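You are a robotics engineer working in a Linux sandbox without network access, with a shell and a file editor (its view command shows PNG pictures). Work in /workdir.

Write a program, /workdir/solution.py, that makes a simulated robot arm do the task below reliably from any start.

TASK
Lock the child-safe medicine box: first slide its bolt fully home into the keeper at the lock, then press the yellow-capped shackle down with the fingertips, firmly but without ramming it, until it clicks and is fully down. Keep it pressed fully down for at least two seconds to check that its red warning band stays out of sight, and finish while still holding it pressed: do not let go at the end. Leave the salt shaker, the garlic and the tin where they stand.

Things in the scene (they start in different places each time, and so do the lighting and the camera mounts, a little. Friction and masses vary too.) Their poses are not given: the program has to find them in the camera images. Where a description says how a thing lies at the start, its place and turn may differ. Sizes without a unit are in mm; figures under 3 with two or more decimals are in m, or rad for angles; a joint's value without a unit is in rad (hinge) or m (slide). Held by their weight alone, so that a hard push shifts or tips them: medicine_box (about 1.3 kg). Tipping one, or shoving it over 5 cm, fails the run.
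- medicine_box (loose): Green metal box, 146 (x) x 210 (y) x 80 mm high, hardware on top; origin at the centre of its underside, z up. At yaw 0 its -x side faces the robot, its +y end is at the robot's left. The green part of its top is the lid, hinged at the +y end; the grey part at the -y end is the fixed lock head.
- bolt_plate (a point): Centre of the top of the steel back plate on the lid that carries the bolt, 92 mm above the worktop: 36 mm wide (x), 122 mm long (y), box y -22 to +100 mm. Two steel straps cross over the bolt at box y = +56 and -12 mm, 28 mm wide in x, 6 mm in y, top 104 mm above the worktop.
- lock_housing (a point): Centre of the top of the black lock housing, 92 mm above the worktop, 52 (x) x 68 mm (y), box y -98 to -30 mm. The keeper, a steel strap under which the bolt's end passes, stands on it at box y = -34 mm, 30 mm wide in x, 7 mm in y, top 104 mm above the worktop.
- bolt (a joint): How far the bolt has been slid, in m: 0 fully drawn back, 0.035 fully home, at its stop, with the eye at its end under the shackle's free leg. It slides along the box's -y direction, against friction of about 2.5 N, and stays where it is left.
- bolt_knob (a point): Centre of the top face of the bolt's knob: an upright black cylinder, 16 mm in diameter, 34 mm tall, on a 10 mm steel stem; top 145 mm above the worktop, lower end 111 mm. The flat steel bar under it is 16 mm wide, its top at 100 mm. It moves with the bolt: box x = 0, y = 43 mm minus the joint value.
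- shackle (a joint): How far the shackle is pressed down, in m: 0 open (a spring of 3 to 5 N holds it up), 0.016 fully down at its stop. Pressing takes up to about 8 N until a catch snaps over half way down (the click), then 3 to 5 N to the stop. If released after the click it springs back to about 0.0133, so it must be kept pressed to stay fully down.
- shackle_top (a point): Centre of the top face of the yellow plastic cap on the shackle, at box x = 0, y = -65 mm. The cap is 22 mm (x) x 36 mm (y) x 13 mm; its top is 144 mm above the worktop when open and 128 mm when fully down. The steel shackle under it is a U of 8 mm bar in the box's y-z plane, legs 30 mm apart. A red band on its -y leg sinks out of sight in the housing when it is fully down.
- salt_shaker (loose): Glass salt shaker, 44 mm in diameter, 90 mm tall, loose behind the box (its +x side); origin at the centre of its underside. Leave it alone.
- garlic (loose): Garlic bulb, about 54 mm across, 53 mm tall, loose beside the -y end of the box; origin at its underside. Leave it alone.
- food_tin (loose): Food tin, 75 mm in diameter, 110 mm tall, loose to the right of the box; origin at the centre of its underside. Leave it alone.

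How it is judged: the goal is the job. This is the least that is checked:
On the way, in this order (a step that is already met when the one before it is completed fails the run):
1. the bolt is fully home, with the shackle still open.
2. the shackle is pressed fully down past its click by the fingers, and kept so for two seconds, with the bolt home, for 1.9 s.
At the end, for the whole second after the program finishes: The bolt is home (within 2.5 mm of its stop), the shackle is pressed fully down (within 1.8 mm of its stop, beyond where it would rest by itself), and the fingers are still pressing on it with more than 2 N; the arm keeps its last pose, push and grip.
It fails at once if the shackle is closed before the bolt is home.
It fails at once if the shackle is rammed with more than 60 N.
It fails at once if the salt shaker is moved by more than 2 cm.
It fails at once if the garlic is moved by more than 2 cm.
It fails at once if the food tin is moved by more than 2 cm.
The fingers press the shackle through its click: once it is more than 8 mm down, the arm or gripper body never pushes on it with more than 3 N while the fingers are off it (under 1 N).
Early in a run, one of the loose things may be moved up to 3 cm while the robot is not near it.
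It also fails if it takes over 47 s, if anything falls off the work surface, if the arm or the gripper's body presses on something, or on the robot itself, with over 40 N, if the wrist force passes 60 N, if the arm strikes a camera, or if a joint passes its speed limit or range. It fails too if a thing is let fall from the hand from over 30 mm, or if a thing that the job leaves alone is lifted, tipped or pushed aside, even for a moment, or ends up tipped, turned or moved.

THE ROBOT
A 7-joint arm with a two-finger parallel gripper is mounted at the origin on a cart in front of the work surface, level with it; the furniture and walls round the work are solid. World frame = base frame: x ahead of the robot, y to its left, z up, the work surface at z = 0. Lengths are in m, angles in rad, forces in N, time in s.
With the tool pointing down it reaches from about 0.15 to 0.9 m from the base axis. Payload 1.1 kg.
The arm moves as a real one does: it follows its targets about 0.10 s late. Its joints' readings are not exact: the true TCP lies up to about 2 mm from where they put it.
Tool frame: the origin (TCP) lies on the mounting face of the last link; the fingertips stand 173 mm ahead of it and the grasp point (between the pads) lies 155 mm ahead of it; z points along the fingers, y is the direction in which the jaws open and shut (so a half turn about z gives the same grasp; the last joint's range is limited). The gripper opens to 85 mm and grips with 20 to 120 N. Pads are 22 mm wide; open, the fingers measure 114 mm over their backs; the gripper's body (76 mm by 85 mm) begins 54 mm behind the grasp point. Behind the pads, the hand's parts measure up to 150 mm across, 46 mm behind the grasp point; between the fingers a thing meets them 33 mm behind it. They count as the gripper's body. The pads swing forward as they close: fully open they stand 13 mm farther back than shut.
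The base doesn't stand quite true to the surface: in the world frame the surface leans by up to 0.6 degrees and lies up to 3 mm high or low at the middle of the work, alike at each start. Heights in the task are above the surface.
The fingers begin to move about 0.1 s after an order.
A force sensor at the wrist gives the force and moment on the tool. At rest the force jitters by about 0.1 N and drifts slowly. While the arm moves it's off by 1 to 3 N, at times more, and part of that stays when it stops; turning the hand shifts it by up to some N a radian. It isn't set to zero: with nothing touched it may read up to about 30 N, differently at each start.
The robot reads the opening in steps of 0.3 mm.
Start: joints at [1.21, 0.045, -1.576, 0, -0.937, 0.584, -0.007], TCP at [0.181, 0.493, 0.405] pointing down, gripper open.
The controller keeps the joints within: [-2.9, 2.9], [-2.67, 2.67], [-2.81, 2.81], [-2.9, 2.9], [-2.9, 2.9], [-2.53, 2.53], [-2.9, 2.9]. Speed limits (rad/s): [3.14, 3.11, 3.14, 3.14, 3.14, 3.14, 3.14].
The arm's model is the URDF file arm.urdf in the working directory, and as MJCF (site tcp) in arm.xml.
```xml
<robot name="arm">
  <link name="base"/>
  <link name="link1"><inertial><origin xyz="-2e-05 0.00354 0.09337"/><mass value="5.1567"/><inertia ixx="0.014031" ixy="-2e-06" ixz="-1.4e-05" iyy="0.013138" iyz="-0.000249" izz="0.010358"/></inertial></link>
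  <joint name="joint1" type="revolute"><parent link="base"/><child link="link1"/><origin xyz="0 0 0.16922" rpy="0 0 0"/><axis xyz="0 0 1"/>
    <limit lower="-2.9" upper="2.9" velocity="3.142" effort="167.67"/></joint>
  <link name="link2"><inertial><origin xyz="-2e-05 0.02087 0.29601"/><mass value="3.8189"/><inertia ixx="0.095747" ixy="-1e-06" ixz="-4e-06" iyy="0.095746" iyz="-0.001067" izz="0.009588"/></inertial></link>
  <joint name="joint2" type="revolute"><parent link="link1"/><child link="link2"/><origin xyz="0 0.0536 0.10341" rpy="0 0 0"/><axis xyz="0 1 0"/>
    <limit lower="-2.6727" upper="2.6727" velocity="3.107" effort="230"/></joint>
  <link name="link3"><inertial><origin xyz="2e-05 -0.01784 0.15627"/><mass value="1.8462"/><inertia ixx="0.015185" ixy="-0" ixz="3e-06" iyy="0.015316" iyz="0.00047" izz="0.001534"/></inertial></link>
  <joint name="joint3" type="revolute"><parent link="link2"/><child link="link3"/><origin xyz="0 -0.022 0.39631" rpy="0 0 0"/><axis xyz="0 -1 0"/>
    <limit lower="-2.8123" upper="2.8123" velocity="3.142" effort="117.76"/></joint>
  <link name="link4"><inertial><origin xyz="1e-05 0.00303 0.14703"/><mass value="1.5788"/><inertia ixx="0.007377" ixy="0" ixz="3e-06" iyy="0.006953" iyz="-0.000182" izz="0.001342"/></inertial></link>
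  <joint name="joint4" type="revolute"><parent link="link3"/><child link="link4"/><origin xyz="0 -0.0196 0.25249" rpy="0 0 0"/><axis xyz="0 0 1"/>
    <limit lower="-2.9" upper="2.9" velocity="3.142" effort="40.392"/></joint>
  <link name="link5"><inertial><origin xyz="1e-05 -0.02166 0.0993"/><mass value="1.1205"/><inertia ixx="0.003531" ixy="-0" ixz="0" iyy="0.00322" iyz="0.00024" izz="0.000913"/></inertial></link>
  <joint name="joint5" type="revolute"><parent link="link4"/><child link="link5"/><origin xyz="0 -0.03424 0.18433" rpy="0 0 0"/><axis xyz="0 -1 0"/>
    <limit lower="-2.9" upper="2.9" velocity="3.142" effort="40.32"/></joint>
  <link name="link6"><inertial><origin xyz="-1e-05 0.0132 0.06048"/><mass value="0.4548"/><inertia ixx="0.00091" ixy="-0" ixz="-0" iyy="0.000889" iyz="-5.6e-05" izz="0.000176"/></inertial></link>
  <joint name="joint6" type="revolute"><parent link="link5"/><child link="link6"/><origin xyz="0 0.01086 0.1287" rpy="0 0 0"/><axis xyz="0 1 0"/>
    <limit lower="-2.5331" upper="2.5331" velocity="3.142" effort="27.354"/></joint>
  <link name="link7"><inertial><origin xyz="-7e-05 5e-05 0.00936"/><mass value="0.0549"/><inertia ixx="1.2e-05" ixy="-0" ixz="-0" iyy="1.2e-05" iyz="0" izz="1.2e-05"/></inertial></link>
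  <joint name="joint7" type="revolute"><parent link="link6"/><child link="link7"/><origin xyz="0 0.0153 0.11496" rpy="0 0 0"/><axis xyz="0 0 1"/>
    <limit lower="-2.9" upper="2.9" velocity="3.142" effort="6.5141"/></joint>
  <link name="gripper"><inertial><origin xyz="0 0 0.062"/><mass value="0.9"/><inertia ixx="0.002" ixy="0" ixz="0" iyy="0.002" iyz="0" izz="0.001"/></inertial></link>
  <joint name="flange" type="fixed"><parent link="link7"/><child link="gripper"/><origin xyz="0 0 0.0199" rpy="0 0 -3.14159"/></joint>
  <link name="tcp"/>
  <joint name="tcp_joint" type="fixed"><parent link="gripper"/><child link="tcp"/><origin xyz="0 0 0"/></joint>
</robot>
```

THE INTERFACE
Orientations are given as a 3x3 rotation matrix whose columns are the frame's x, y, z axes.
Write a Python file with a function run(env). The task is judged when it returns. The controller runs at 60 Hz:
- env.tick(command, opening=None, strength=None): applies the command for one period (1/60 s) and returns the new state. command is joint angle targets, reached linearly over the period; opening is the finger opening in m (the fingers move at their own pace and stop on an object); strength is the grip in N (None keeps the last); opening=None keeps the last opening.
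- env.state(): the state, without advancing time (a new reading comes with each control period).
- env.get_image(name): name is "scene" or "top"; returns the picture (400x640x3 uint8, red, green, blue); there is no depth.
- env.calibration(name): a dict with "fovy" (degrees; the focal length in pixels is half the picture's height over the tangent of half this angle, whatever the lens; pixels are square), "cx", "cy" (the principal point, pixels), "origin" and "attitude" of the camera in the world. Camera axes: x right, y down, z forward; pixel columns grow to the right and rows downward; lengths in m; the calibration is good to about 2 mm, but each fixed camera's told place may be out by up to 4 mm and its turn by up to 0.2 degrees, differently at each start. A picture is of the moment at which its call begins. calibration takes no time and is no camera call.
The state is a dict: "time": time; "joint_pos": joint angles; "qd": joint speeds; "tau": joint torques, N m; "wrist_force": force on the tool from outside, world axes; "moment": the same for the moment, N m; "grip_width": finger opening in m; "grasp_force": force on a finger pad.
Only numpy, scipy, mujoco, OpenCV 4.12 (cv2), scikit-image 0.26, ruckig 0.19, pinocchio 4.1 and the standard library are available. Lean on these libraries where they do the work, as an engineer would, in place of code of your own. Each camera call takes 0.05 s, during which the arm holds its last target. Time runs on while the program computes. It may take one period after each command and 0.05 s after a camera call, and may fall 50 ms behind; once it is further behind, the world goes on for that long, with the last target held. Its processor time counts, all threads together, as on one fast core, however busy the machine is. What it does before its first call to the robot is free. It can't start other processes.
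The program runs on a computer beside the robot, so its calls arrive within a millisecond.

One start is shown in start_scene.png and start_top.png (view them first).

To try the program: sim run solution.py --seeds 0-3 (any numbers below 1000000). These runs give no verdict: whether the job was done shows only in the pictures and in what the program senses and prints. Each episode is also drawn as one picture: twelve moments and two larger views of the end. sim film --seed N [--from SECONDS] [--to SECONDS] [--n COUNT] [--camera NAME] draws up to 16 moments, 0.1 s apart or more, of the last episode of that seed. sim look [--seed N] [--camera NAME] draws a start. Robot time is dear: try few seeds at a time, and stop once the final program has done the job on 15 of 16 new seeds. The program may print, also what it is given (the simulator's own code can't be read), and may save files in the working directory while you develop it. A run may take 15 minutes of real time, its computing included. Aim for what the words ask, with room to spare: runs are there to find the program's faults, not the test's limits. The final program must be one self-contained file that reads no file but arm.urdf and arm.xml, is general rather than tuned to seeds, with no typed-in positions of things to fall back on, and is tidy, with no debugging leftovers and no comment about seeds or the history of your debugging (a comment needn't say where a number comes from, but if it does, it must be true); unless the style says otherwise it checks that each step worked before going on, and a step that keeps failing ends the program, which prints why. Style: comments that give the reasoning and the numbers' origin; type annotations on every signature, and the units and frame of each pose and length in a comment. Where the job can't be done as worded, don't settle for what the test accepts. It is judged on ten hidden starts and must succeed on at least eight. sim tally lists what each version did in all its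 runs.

View /workdir/start_scene.png

View /workdir/start_top.png

```bash
cd /workdir; ls -la; cat arm.xml; sim --help; sim run --help; sim look --help; sim film --help; nproc
```

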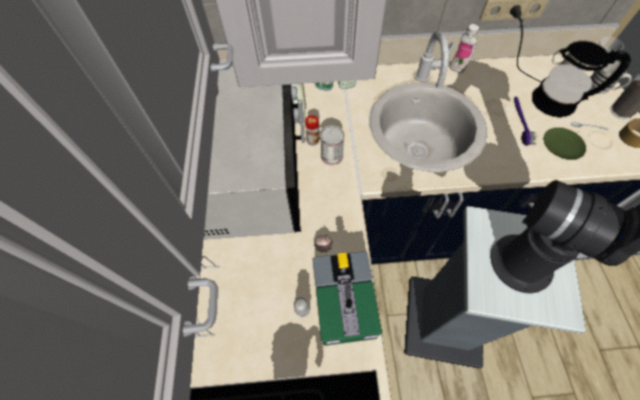

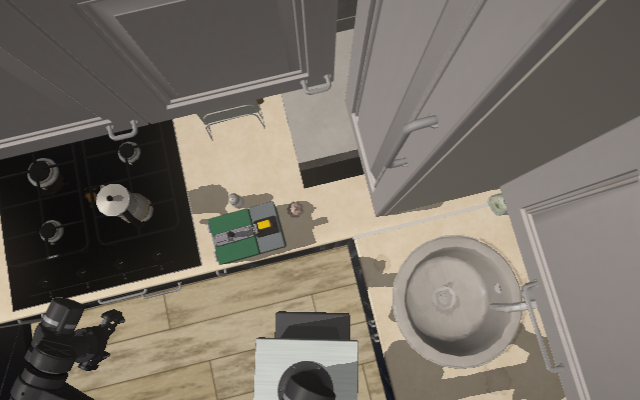

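```text
total 664
drwxr-xr-x  3 agent agent   4096 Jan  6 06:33 .
drwxr-xr-x 23 root  root    4096 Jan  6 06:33 ..
-rw-r--r--  1 agent agent   3463 Jan  1  1970 arm.urdf
-rw-r--r--  1 agent agent   2400 Jan  1  1970 arm.xml
drwxr-xr-x  2 agent agent   4096 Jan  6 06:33 pics
-rw-r--r--  1 agent agent 358181 Jan  1  1970 start_scene.png
-rw-r--r--  1 agent agent 297662 Jan  1  1970 start_top.png
<mujoco model="arm">
  <compiler angle="radian" eulerseq="XYZ"/>
  <worldbody>
    <body name="link1" pos="0 0 0.16922" euler="0 0 0">
      <joint name="joint1" axis="0 0 1" range="-2.9 2.9" armature="4.3"/>
      <inertial pos="-2e-05 0.00354 0.09337" mass="5.1567" fullinertia="0.014031 0.013138 0.010358 -2e-06 -1.4e-05 -0.000249"/>
      <body name="link2" pos="0 0.0536 0.10341" euler="0 0 0">
        <joint name="joint2" axis="0 1 0" range="-2.6727 2.6727" armature="7.18"/>
        <inertial pos="-2e-05 0.02087 0.29601" mass="3.8189" fullinertia="0.095747 0.095746 0.009588 -1e-06 -4e-06 -0.001067"/>
        <body name="link3" pos="0 -0.022 0.39631" euler="0 0 0">
          <joint name="joint3" axis="0 -1 0" range="-2.8123 2.8123" armature="2.51"/>
          <inertial pos="2e-05 -0.01784 0.15627" mass="1.8462" fullinertia="0.015185 0.015316 0.001534 -0 3e-06 0.00047"/>
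          <body name="link4" pos="0 -0.0196 0.25249" euler="0 0 0">
            <joint name="joint4" axis="0 0 1" range="-2.9 2.9" armature="0.595"/>
            <inertial pos="1e-05 0.00303 0.14703" mass="1.5788" fullinertia="0.007377 0.006953 0.001342 0 3e-06 -0.000182"/>
            <body name="link5" pos="0 -0.03424 0.18433" euler="0 0 0">
              <joint name="joint5" axis="0 -1 0" range="-2.9 2.9" armature="0.262"/>
              <inertial pos="1e-05 -0.02166 0.0993" mass="1.1205" fullinertia="0.003531 0.00322 0.000913 -0 0 0.00024"/>
              <body name="link6" pos="0 0.01086 0.1287" euler="0 0 0">
                <joint name="joint6" axis="0 1 0" range="-2.5331 2.5331" armature="0.147"/>
                <inertial pos="-1e-05 0.0132 0.06048" mass="0.4548" fullinertia="0.00091 0.000889 0.000176 -0 -0 -5.6e-05"/>
                <body name="link7" pos="0 0.0153 0.11496" euler="0 0 0">
                  <joint name="joint7" axis="0 0 1" range="-2.9 2.9" armature="0.0121"/>
                  <inertial pos="-7e-05 5e-05 0.00936" mass="0.0549" fullinertia="1.2e-05 1.2e-05 1.2e-05 -0 -0 0"/>
                  <body name="gripper" pos="0 0 0.0199" euler="0 0 -3.14159">
                    <inertial pos="0 0 0.062" mass="0.9" diaginertia="0.002 0.002 0.001"/>
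                    <site name="tcp" pos="0 0 0"/>
                  </body>
                </body>
              </body>
            </body>
          </body>
        </body>
      </body>
    </body>
  </worldbody>
</mujoco>usage: sim [-h] {run,look,film,tally} ...

positional arguments:
  {run,look,film,tally}

options:
  -h, --help            show this help message and exit
usage: sim run [-h] [--seeds SEEDS] [--film] program

positional arguments:
  program

options:
  -h, --help     show this help message and exit
  --seeds SEEDS
  --film
usage: sim look [-h] [--seed SEED] [--camera CAMERA]

options:
  -h, --help       show this help message and exit
  --seed SEED
  --camera CAMERA
usage: sim film [-h] [--seed SEED] [--from START] [--to STOP] [--n N]
                [--camera CAMERA]

options:
  -h, --help       show this help message and exit
  --seed SEED
  --from START
  --to STOP
  --n N
  --camera CAMERA
4
```

```bash
cd /workdir; for s in 0 1; do sim look --seed $s; done; sim look --seed 2 --camera top; ls -la pics; sim tally
```

```text
picture: /workdir/pics/look_1.png
picture: /workdir/pics/look_2.png
picture: /workdir/pics/look_3.png
total 1008
drwxr-xr-x 2 agent agent   4096 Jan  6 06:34 .
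drwxr-xr-x 3 agent agent   4096 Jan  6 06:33 ..
-rw-r--r-- 1 agent agent 348457 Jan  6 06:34 look_1.png
-rw-r--r-- 1 agent agent 350315 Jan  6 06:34 look_2.png
-rw-r--r-- 1 agent agent 318958 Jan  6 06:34 look_3.png
no runs yet
```

View /workdir/pics/look_1.png

View /workdir/pics/look_2.png

View /workdir/pics/look_3.png

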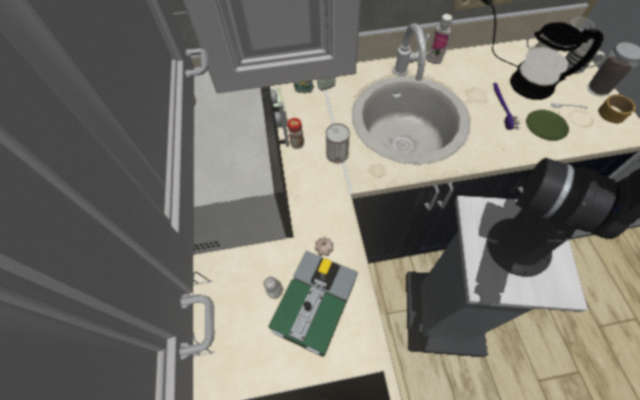

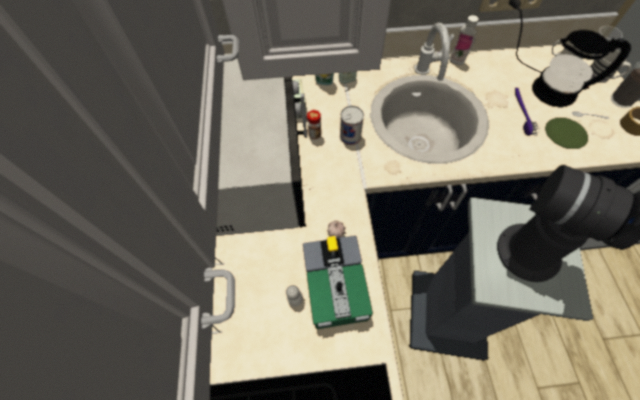

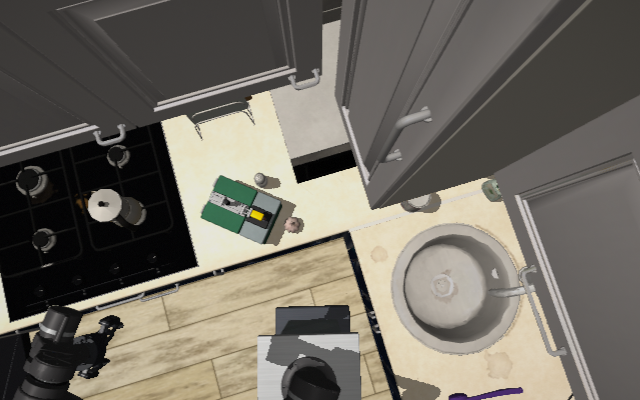

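```bash
cd /workdir; mkdir -p data; cat > probe.py <<'E'
import pickle, glob
def run(env):
    d={n:(env.get_image(n),env.calibration(n)) for n in("scene","top")}
    d['scene2']=env.get_image('scene'); d['top2']=env.get_image('top')
    d['state']=env.state()
    print(d['scene'][1],d['top'][1],d['state'])
    import time
    pickle.dump(d,open('/workdir/data/p_%d.pkl'%time.time_ns(),'wb'))
E
sim run probe.py --seeds 0-7; ls data
```

```text
seed 0: ran (1.5 s)
  peaks (forces smoothed over 0.04 s; joint_speed as a share of its limit): {'wrist_N': 0.03, 'joint_speed': 0.0}
  printed:
    {'fovy': 57.52229696302162, 'cx': 327.02344093725156, 'cy': 197.74722169171974, 'origin': array([0.47895092, 0.43347303, 0.95612099]), 'attitude': array([[-0.9968315 , -0.05913145,  0.05320181],
           [-0.07783973,  0.86282202, -0.49947887],
           [-0.01636878, -0.50203749, -0.86469094]])} {'fovy': 48.36994701568644, 'cx': 317.8914703019263, 'cy': 204.52524020928138, 'origin': array([ 0.36683576, -0.02437303,  1.40617155]), 'attitude': array([[ 0.00403377, -0.98888652,  0.14861753],
           [-0.99998038, -0.00470128, -0.00414045],
           [ 0.00479313, -0.14859791, -0.98888608]])} {'time': 0.2, 'joint_pos': array([ 1.21049846e+00,  4.52070318e-02, -1.57654182e+00,  7.13517163e-05,
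           -9.36930397e-01,  5.84398785e-01, -7.49889352e-03]), 'qd': array([-0.00059833,  0.0015112 , -0.00018155,  0.00475916, -0.00047823,
            0.00142421,  0.0002613 ]), 'tau': array([ 1.43145407e-01, -2.30948029e+01,  2.13604882e+01, -6.67077279e-01,
            1.52299857e+00,  8.05640810e-02,  1.53586826e-02]), 'wrist_force': array([  6.52976517,  13.12373734, -22.3671082 ]), 'moment': array([ 0.32099843, -0.40826613, -0.13584573]), 'grasp_force': 0.0, 'grip_width': 0.08528}
seed 1: ran (1.5 s)
  peaks (forces smoothed over 0.04 s; joint_speed as a share of its limit): {'wrist_N': 0.03, 'joint_speed': 0.0}
  printed:
    {'fovy': 57.52229696302162, 'cx': 327.02344093725156, 'cy': 197.74722169171974, 'origin': array([0.49423078, 0.4512854 , 0.9607466 ]), 'attitude': array([[-0.98827312, -0.12903595,  0.08164539],
           [-0.15251295,  0.86034858, -0.48635391],
           [-0.00748636, -0.49310247, -0.86993903]])} {'fovy': 48.36994701568644, 'cx': 317.8914703019263, 'cy': 204.52524020928138, 'origin': array([ 0.36910178, -0.03582592,  1.4033177 ]), 'attitude': array([[-0.01930063, -0.99208636,  0.12406502],
           [-0.99978086,  0.01814471, -0.01044033],
           [ 0.00810659, -0.12423934, -0.99221916]])} {'time': 0.2, 'joint_pos': array([ 1.21049602e+00,  4.52089127e-02, -1.57654055e+00,  7.12370942e-05,
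           -9.36933101e-01,  5.84398649e-01, -7.50052417e-03]), 'qd': array([ 7.32903058e-04, -1.64816637e-03,  6.98197183e-04,  2.03496727e-03,
            9.10144579e-05, -9.55929284e-04,  2.61314099e-04]), 'tau': array([ 1.30973582e-01, -2.31003193e+01,  2.13570347e+01, -6.30114854e-01,
            1.51542537e+00,  1.82814667e-02,  4.43524747e-02]), 'wrist_force': array([  1.90559519, -12.57610452,  -5.86592724]), 'moment': array([-0.14140535,  0.03571244, -0.13928945]), 'grasp_force': 0.0, 'grip_width': 0.08528}
seed 2: ran (1.5 s)
  peaks (forces smoothed over 0.04 s; joint_speed as a share of its limit): {'wrist_N': 0.03, 'joint_speed': 0.0}
  printed:
    {'fovy': 57.52229696302162, 'cx': 327.02344093725156, 'cy': 197.74722169171974, 'origin': array([0.47486717, 0.43158851, 0.96667802]), 'attitude': array([[-0.99067403, -0.11636598,  0.07087967],
           [-0.13620084,  0.86018798, -0.49145291],
           [-0.00378144, -0.49652351, -0.86801504]])} {'fovy': 48.36994701568644, 'cx': 317.8914703019263, 'cy': 204.52524020928138, 'origin': array([ 0.35347015, -0.04232629,  1.42988093]), 'attitude': array([[-2.88539054e-02, -9.89196259e-01,  1.43729651e-01],
           [-9.99575697e-01,  2.91270419e-02, -2.03866570e-04],
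           [-3.98475552e-03, -1.43674548e-01, -9.89616969e-01]])} {'time': 0.2, 'joint_pos': array([ 1.21049781e+00,  4.52061309e-02, -1.57654154e+00,  6.98321075e-05,
           -9.36930820e-01,  5.84399025e-01, -7.50001395e-03]), 'qd': array([ 0.00292486,  0.00078058, -0.00156404,  0.00027555,  0.00126154,
            0.00060436,  0.00018071]), 'tau': array([  0.10357932, -23.05143559,  21.31047851,  -0.67732958,
             1.51785079,   0.05231514,  -0.03703446]), 'wrist_force': array([ -0.65127986,  -5.01088555, -19.20817157]), 'moment': array([ 0.16933735,  0.25637608, -0.05864531]), 'grasp_force': 0.0, 'grip_width': 0.08528}
seed 3: ran (1.5 s)
  peaks (forces smoothed over 0.04 s; joint_speed as a share of its limit): {'wrist_N': 0.03, 'joint_speed': 0.0}
  printed:
    {'fovy': 57.52229696302162, 'cx': 327.02344093725156, 'cy': 197.74722169171974, 'origin': array([0.48374605, 0.44282348, 0.97081887]), 'attitude': array([[-0.99004857, -0.12475076,  0.06512353],
           [-0.14065356,  0.86235183, -0.48638041],
           [ 0.00451693, -0.49070009, -0.87131683]])} {'fovy': 48.36994701568644, 'cx': 317.8914703019263, 'cy': 204.52524020928138, 'origin': array([ 0.36897926, -0.04288867,  1.42530871]), 'attitude': array([[-0.01247555, -0.99124293,  0.13146033],
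           [-0.99991799,  0.0127476 ,  0.00122802],
           [-0.00289306, -0.13143423, -0.99132067]])} {'time': 0.2, 'joint_pos': array([ 1.21049641e+00,  4.52083608e-02, -1.57654217e+00,  6.97901972e-05,
           -9.36931475e-01,  5.84398213e-01, -7.50100216e-03]), 'qd': array([ 0.00182042,  0.00154132,  0.00020791, -0.0029686 ,  0.00128099,
            0.00252356,  0.00174898]), 'tau': array([ 1.23061370e-01, -2.31241508e+01,  2.14120229e+01, -7.00354555e-01,
            1.54868097e+00, -3.88131077e-02, -2.25071374e-02]), 'wrist_force': array([ 6.24367734, -0.26465102,  0.56487764]), 'moment': array([ 0.00375047, -0.06518129, -0.03231702]), 'grasp_force': 0.0, 'grip_width': 0.08528}
seed 4: ran (1.5 s)
  peaks (forces smoothed over 0.04 s; joint_speed as a share of its limit): {'wrist_N': 0.03, 'joint_speed': 0.0}
  printed:
    {'fovy': 57.52229696302162, 'cx': 327.02344093725156, 'cy': 197.74722169171974, 'origin': array([0.49039278, 0.45426418, 0.98058318]), 'attitude': array([[-0.99031967, -0.11974301,  0.0702038 ],
           [-0.13880187,  0.85794315, -0.49463886],
           [-0.00100133, -0.49959501, -0.86625852]])} {'fovy': 48.36994701568644, 'cx': 317.8914703019263, 'cy': 204.52524020928138, 'origin': array([ 0.37089595, -0.03733524,  1.4008035 ]), 'attitude': array([[-0.0314156 , -0.98812155,  0.15042893],
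           [-0.99948256,  0.03001744, -0.01155673],
           [ 0.00690396, -0.15071415, -0.98855328]])} {'time': 0.2, 'joint_pos': array([ 1.21049598e+00,  4.52064617e-02, -1.57654101e+00,  7.02563870e-05,
           -9.36933720e-01,  5.84399024e-01, -7.50092875e-03]), 'qd': array([-0.0011685 , -0.00052414, -0.00305851, -0.0010846 ,  0.00264516,
            0.00072436,  0.00057064]), 'tau': array([ 1.59126541e-01, -2.30908364e+01,  2.13907692e+01, -6.69119331e-01,
            1.54780293e+00,  7.88979476e-03,  1.02797797e-01]), 'wrist_force': array([-15.22094385,  -1.24452589,  -4.88617453]), 'moment': array([ 0.01952277,  0.49084743, -0.17884441]), 'grasp_force': 0.0, 'grip_width': 0.08528}
seed 5: ran (1.5 s)
  peaks (forces smoothed over 0.04 s; joint_speed as a share of its limit): {'wrist_N': 0.03, 'joint_speed': 0.0}
  printed:
    {'fovy': 57.52229696302162, 'cx': 327.02344093725156, 'cy': 197.74722169171974, 'origin': array([0.48488752, 0.45987385, 0.95818639]), 'attitude': array([[-0.98712667, -0.13051455,  0.09244937],
           [-0.15949613,  0.84633093, -0.50821742],
           [-0.011913  , -0.51642028, -0.8562524 ]])} {'fovy': 48.36994701568644, 'cx': 317.8914703019263, 'cy': 204.52524020928138, 'origin': array([ 0.34452097, -0.03671361,  1.43007405]), 'attitude': array([[-0.01839401, -0.98764133,  0.15564791],
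           [-0.99982424,  0.01760482, -0.00644741],
           [ 0.00362758, -0.15573915, -0.98779156]])} {'time': 0.2, 'joint_pos': array([ 1.21049681e+00,  4.52077099e-02, -1.57654148e+00,  6.99464809e-05,
           -9.36933236e-01,  5.84399403e-01, -7.49951991e-03]), 'qd': array([ 2.11963695e-03,  8.78500743e-04, -1.81874548e-03, -1.24402585e-03,
           -2.79456946e-03,  2.05577361e-05,  1.12937164e-03]), 'tau': array([ 1.13517845e-01, -2.30780412e+01,  2.14708924e+01, -6.28684059e-01,
            1.47078669e+00,  1.63951272e-02,  1.37743387e-03]), 'wrist_force': array([  2.98627899, -15.6486867 ,  -2.82190471]), 'moment': array([-0.92308111, -0.31029618,  0.64866942]), 'grasp_force': 0.0, 'grip_width': 0.08528}
seed 6: ran (1.5 s)
  peaks (forces smoothed over 0.04 s; joint_speed as a share of its limit): {'wrist_N': 0.03, 'joint_speed': 0.0}
  printed:
    {'fovy': 57.52229696302162, 'cx': 327.02344093725156, 'cy': 197.74722169171974, 'origin': array([0.49606156, 0.45972666, 0.98178479]), 'attitude': array([[-0.99428901, -0.08226567,  0.06798328],
           [-0.10531263,  0.85947909, -0.50020489],
           [-0.01728052, -0.50450773, -0.86323423]])} {'fovy': 48.36994701568644, 'cx': 317.8914703019263, 'cy': 204.52524020928138, 'origin': array([ 0.35318813, -0.05593774,  1.42963947]), 'attitude': array([[ 2.29532732e-02, -9.89805899e-01,  1.40561126e-01],
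           [-9.99736538e-01, -2.27299625e-02,  3.19416157e-03],
           [ 3.33491571e-05, -1.40597410e-01, -9.90066850e-01]])} {'time': 0.2, 'joint_pos': array([ 1.21049598e+00,  4.52079391e-02, -1.57654225e+00,  7.24547885e-05,
           -9.36931533e-01,  5.84400341e-01, -7.49931508e-03]), 'qd': array([-0.00122494,  0.00038758,  0.000471  , -0.00179258, -0.00187849,
            0.00123922,  0.00097157]), 'tau': array([ 1.84526493e-01, -2.31309044e+01,  2.13836665e+01, -6.43043733e-01,
            1.56801549e+00,  2.37819163e-02,  1.09312683e-03]), 'wrist_force': array([-6.83615135, 17.39426493,  1.72907796]), 'moment': array([0.45563466, 0.16522533, 0.10768674]), 'grasp_force': 0.0, 'grip_width': 0.08528}
seed 7: ran (1.5 s)
  peaks (forces smoothed over 0.04 s; joint_speed as a share of its limit): {'wrist_N': 0.03, 'joint_speed': 0.0}
  printed:
    {'fovy': 57.52229696302162, 'cx': 327.02344093725156, 'cy': 197.74722169171974, 'origin': array([0.4655661 , 0.43848548, 0.95424437]), 'attitude': array([[-0.98574409, -0.13734982,  0.09717828],
           [-0.16785773,  0.84231098, -0.51218746],
           [-0.01150548, -0.52119789, -0.8533583 ]])} {'fovy': 48.36994701568644, 'cx': 317.8914703019263, 'cy': 204.52524020928138, 'origin': array([ 0.37094605, -0.02585299,  1.39950599]), 'attitude': array([[-0.01670382, -0.99142879,  0.12957602],
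           [-0.99947254,  0.01294684, -0.02978289],
           [ 0.02785002, -0.13000516, -0.99112211]])} {'time': 0.2, 'joint_pos': array([ 1.21049596e+00,  4.52071829e-02, -1.57654406e+00,  7.07395586e-05,
           -9.36933559e-01,  5.84400030e-01, -7.50053169e-03]), 'qd': array([-2.31371702e-03,  2.59736144e-03,  7.29184291e-05, -1.50890792e-03,
            1.73086368e-03, -7.09269014e-04, -6.20131220e-04]), 'tau': array([ 1.23843084e-01, -2.30976544e+01,  2.13814399e+01, -6.72098214e-01,
            1.49906625e+00, -3.97584525e-02,  9.80633476e-03]), 'wrist_force': array([  3.63542134, -12.63062464,   1.49399483]), 'moment': array([-0.25931673, -0.08802924,  0.01214693]), 'grasp_force': 0.0, 'grip_width': 0.08528}
8 run
p_1799217300413925873.pkl
p_1799217300751012931.pkl
p_1799217303628333725.pkl
p_1799217304517400533.pkl
p_1799217313976726708.pkl
p_1799217314622270862.pkl
p_1799217317185474516.pkl
p_1799217318490633420.pkl
```

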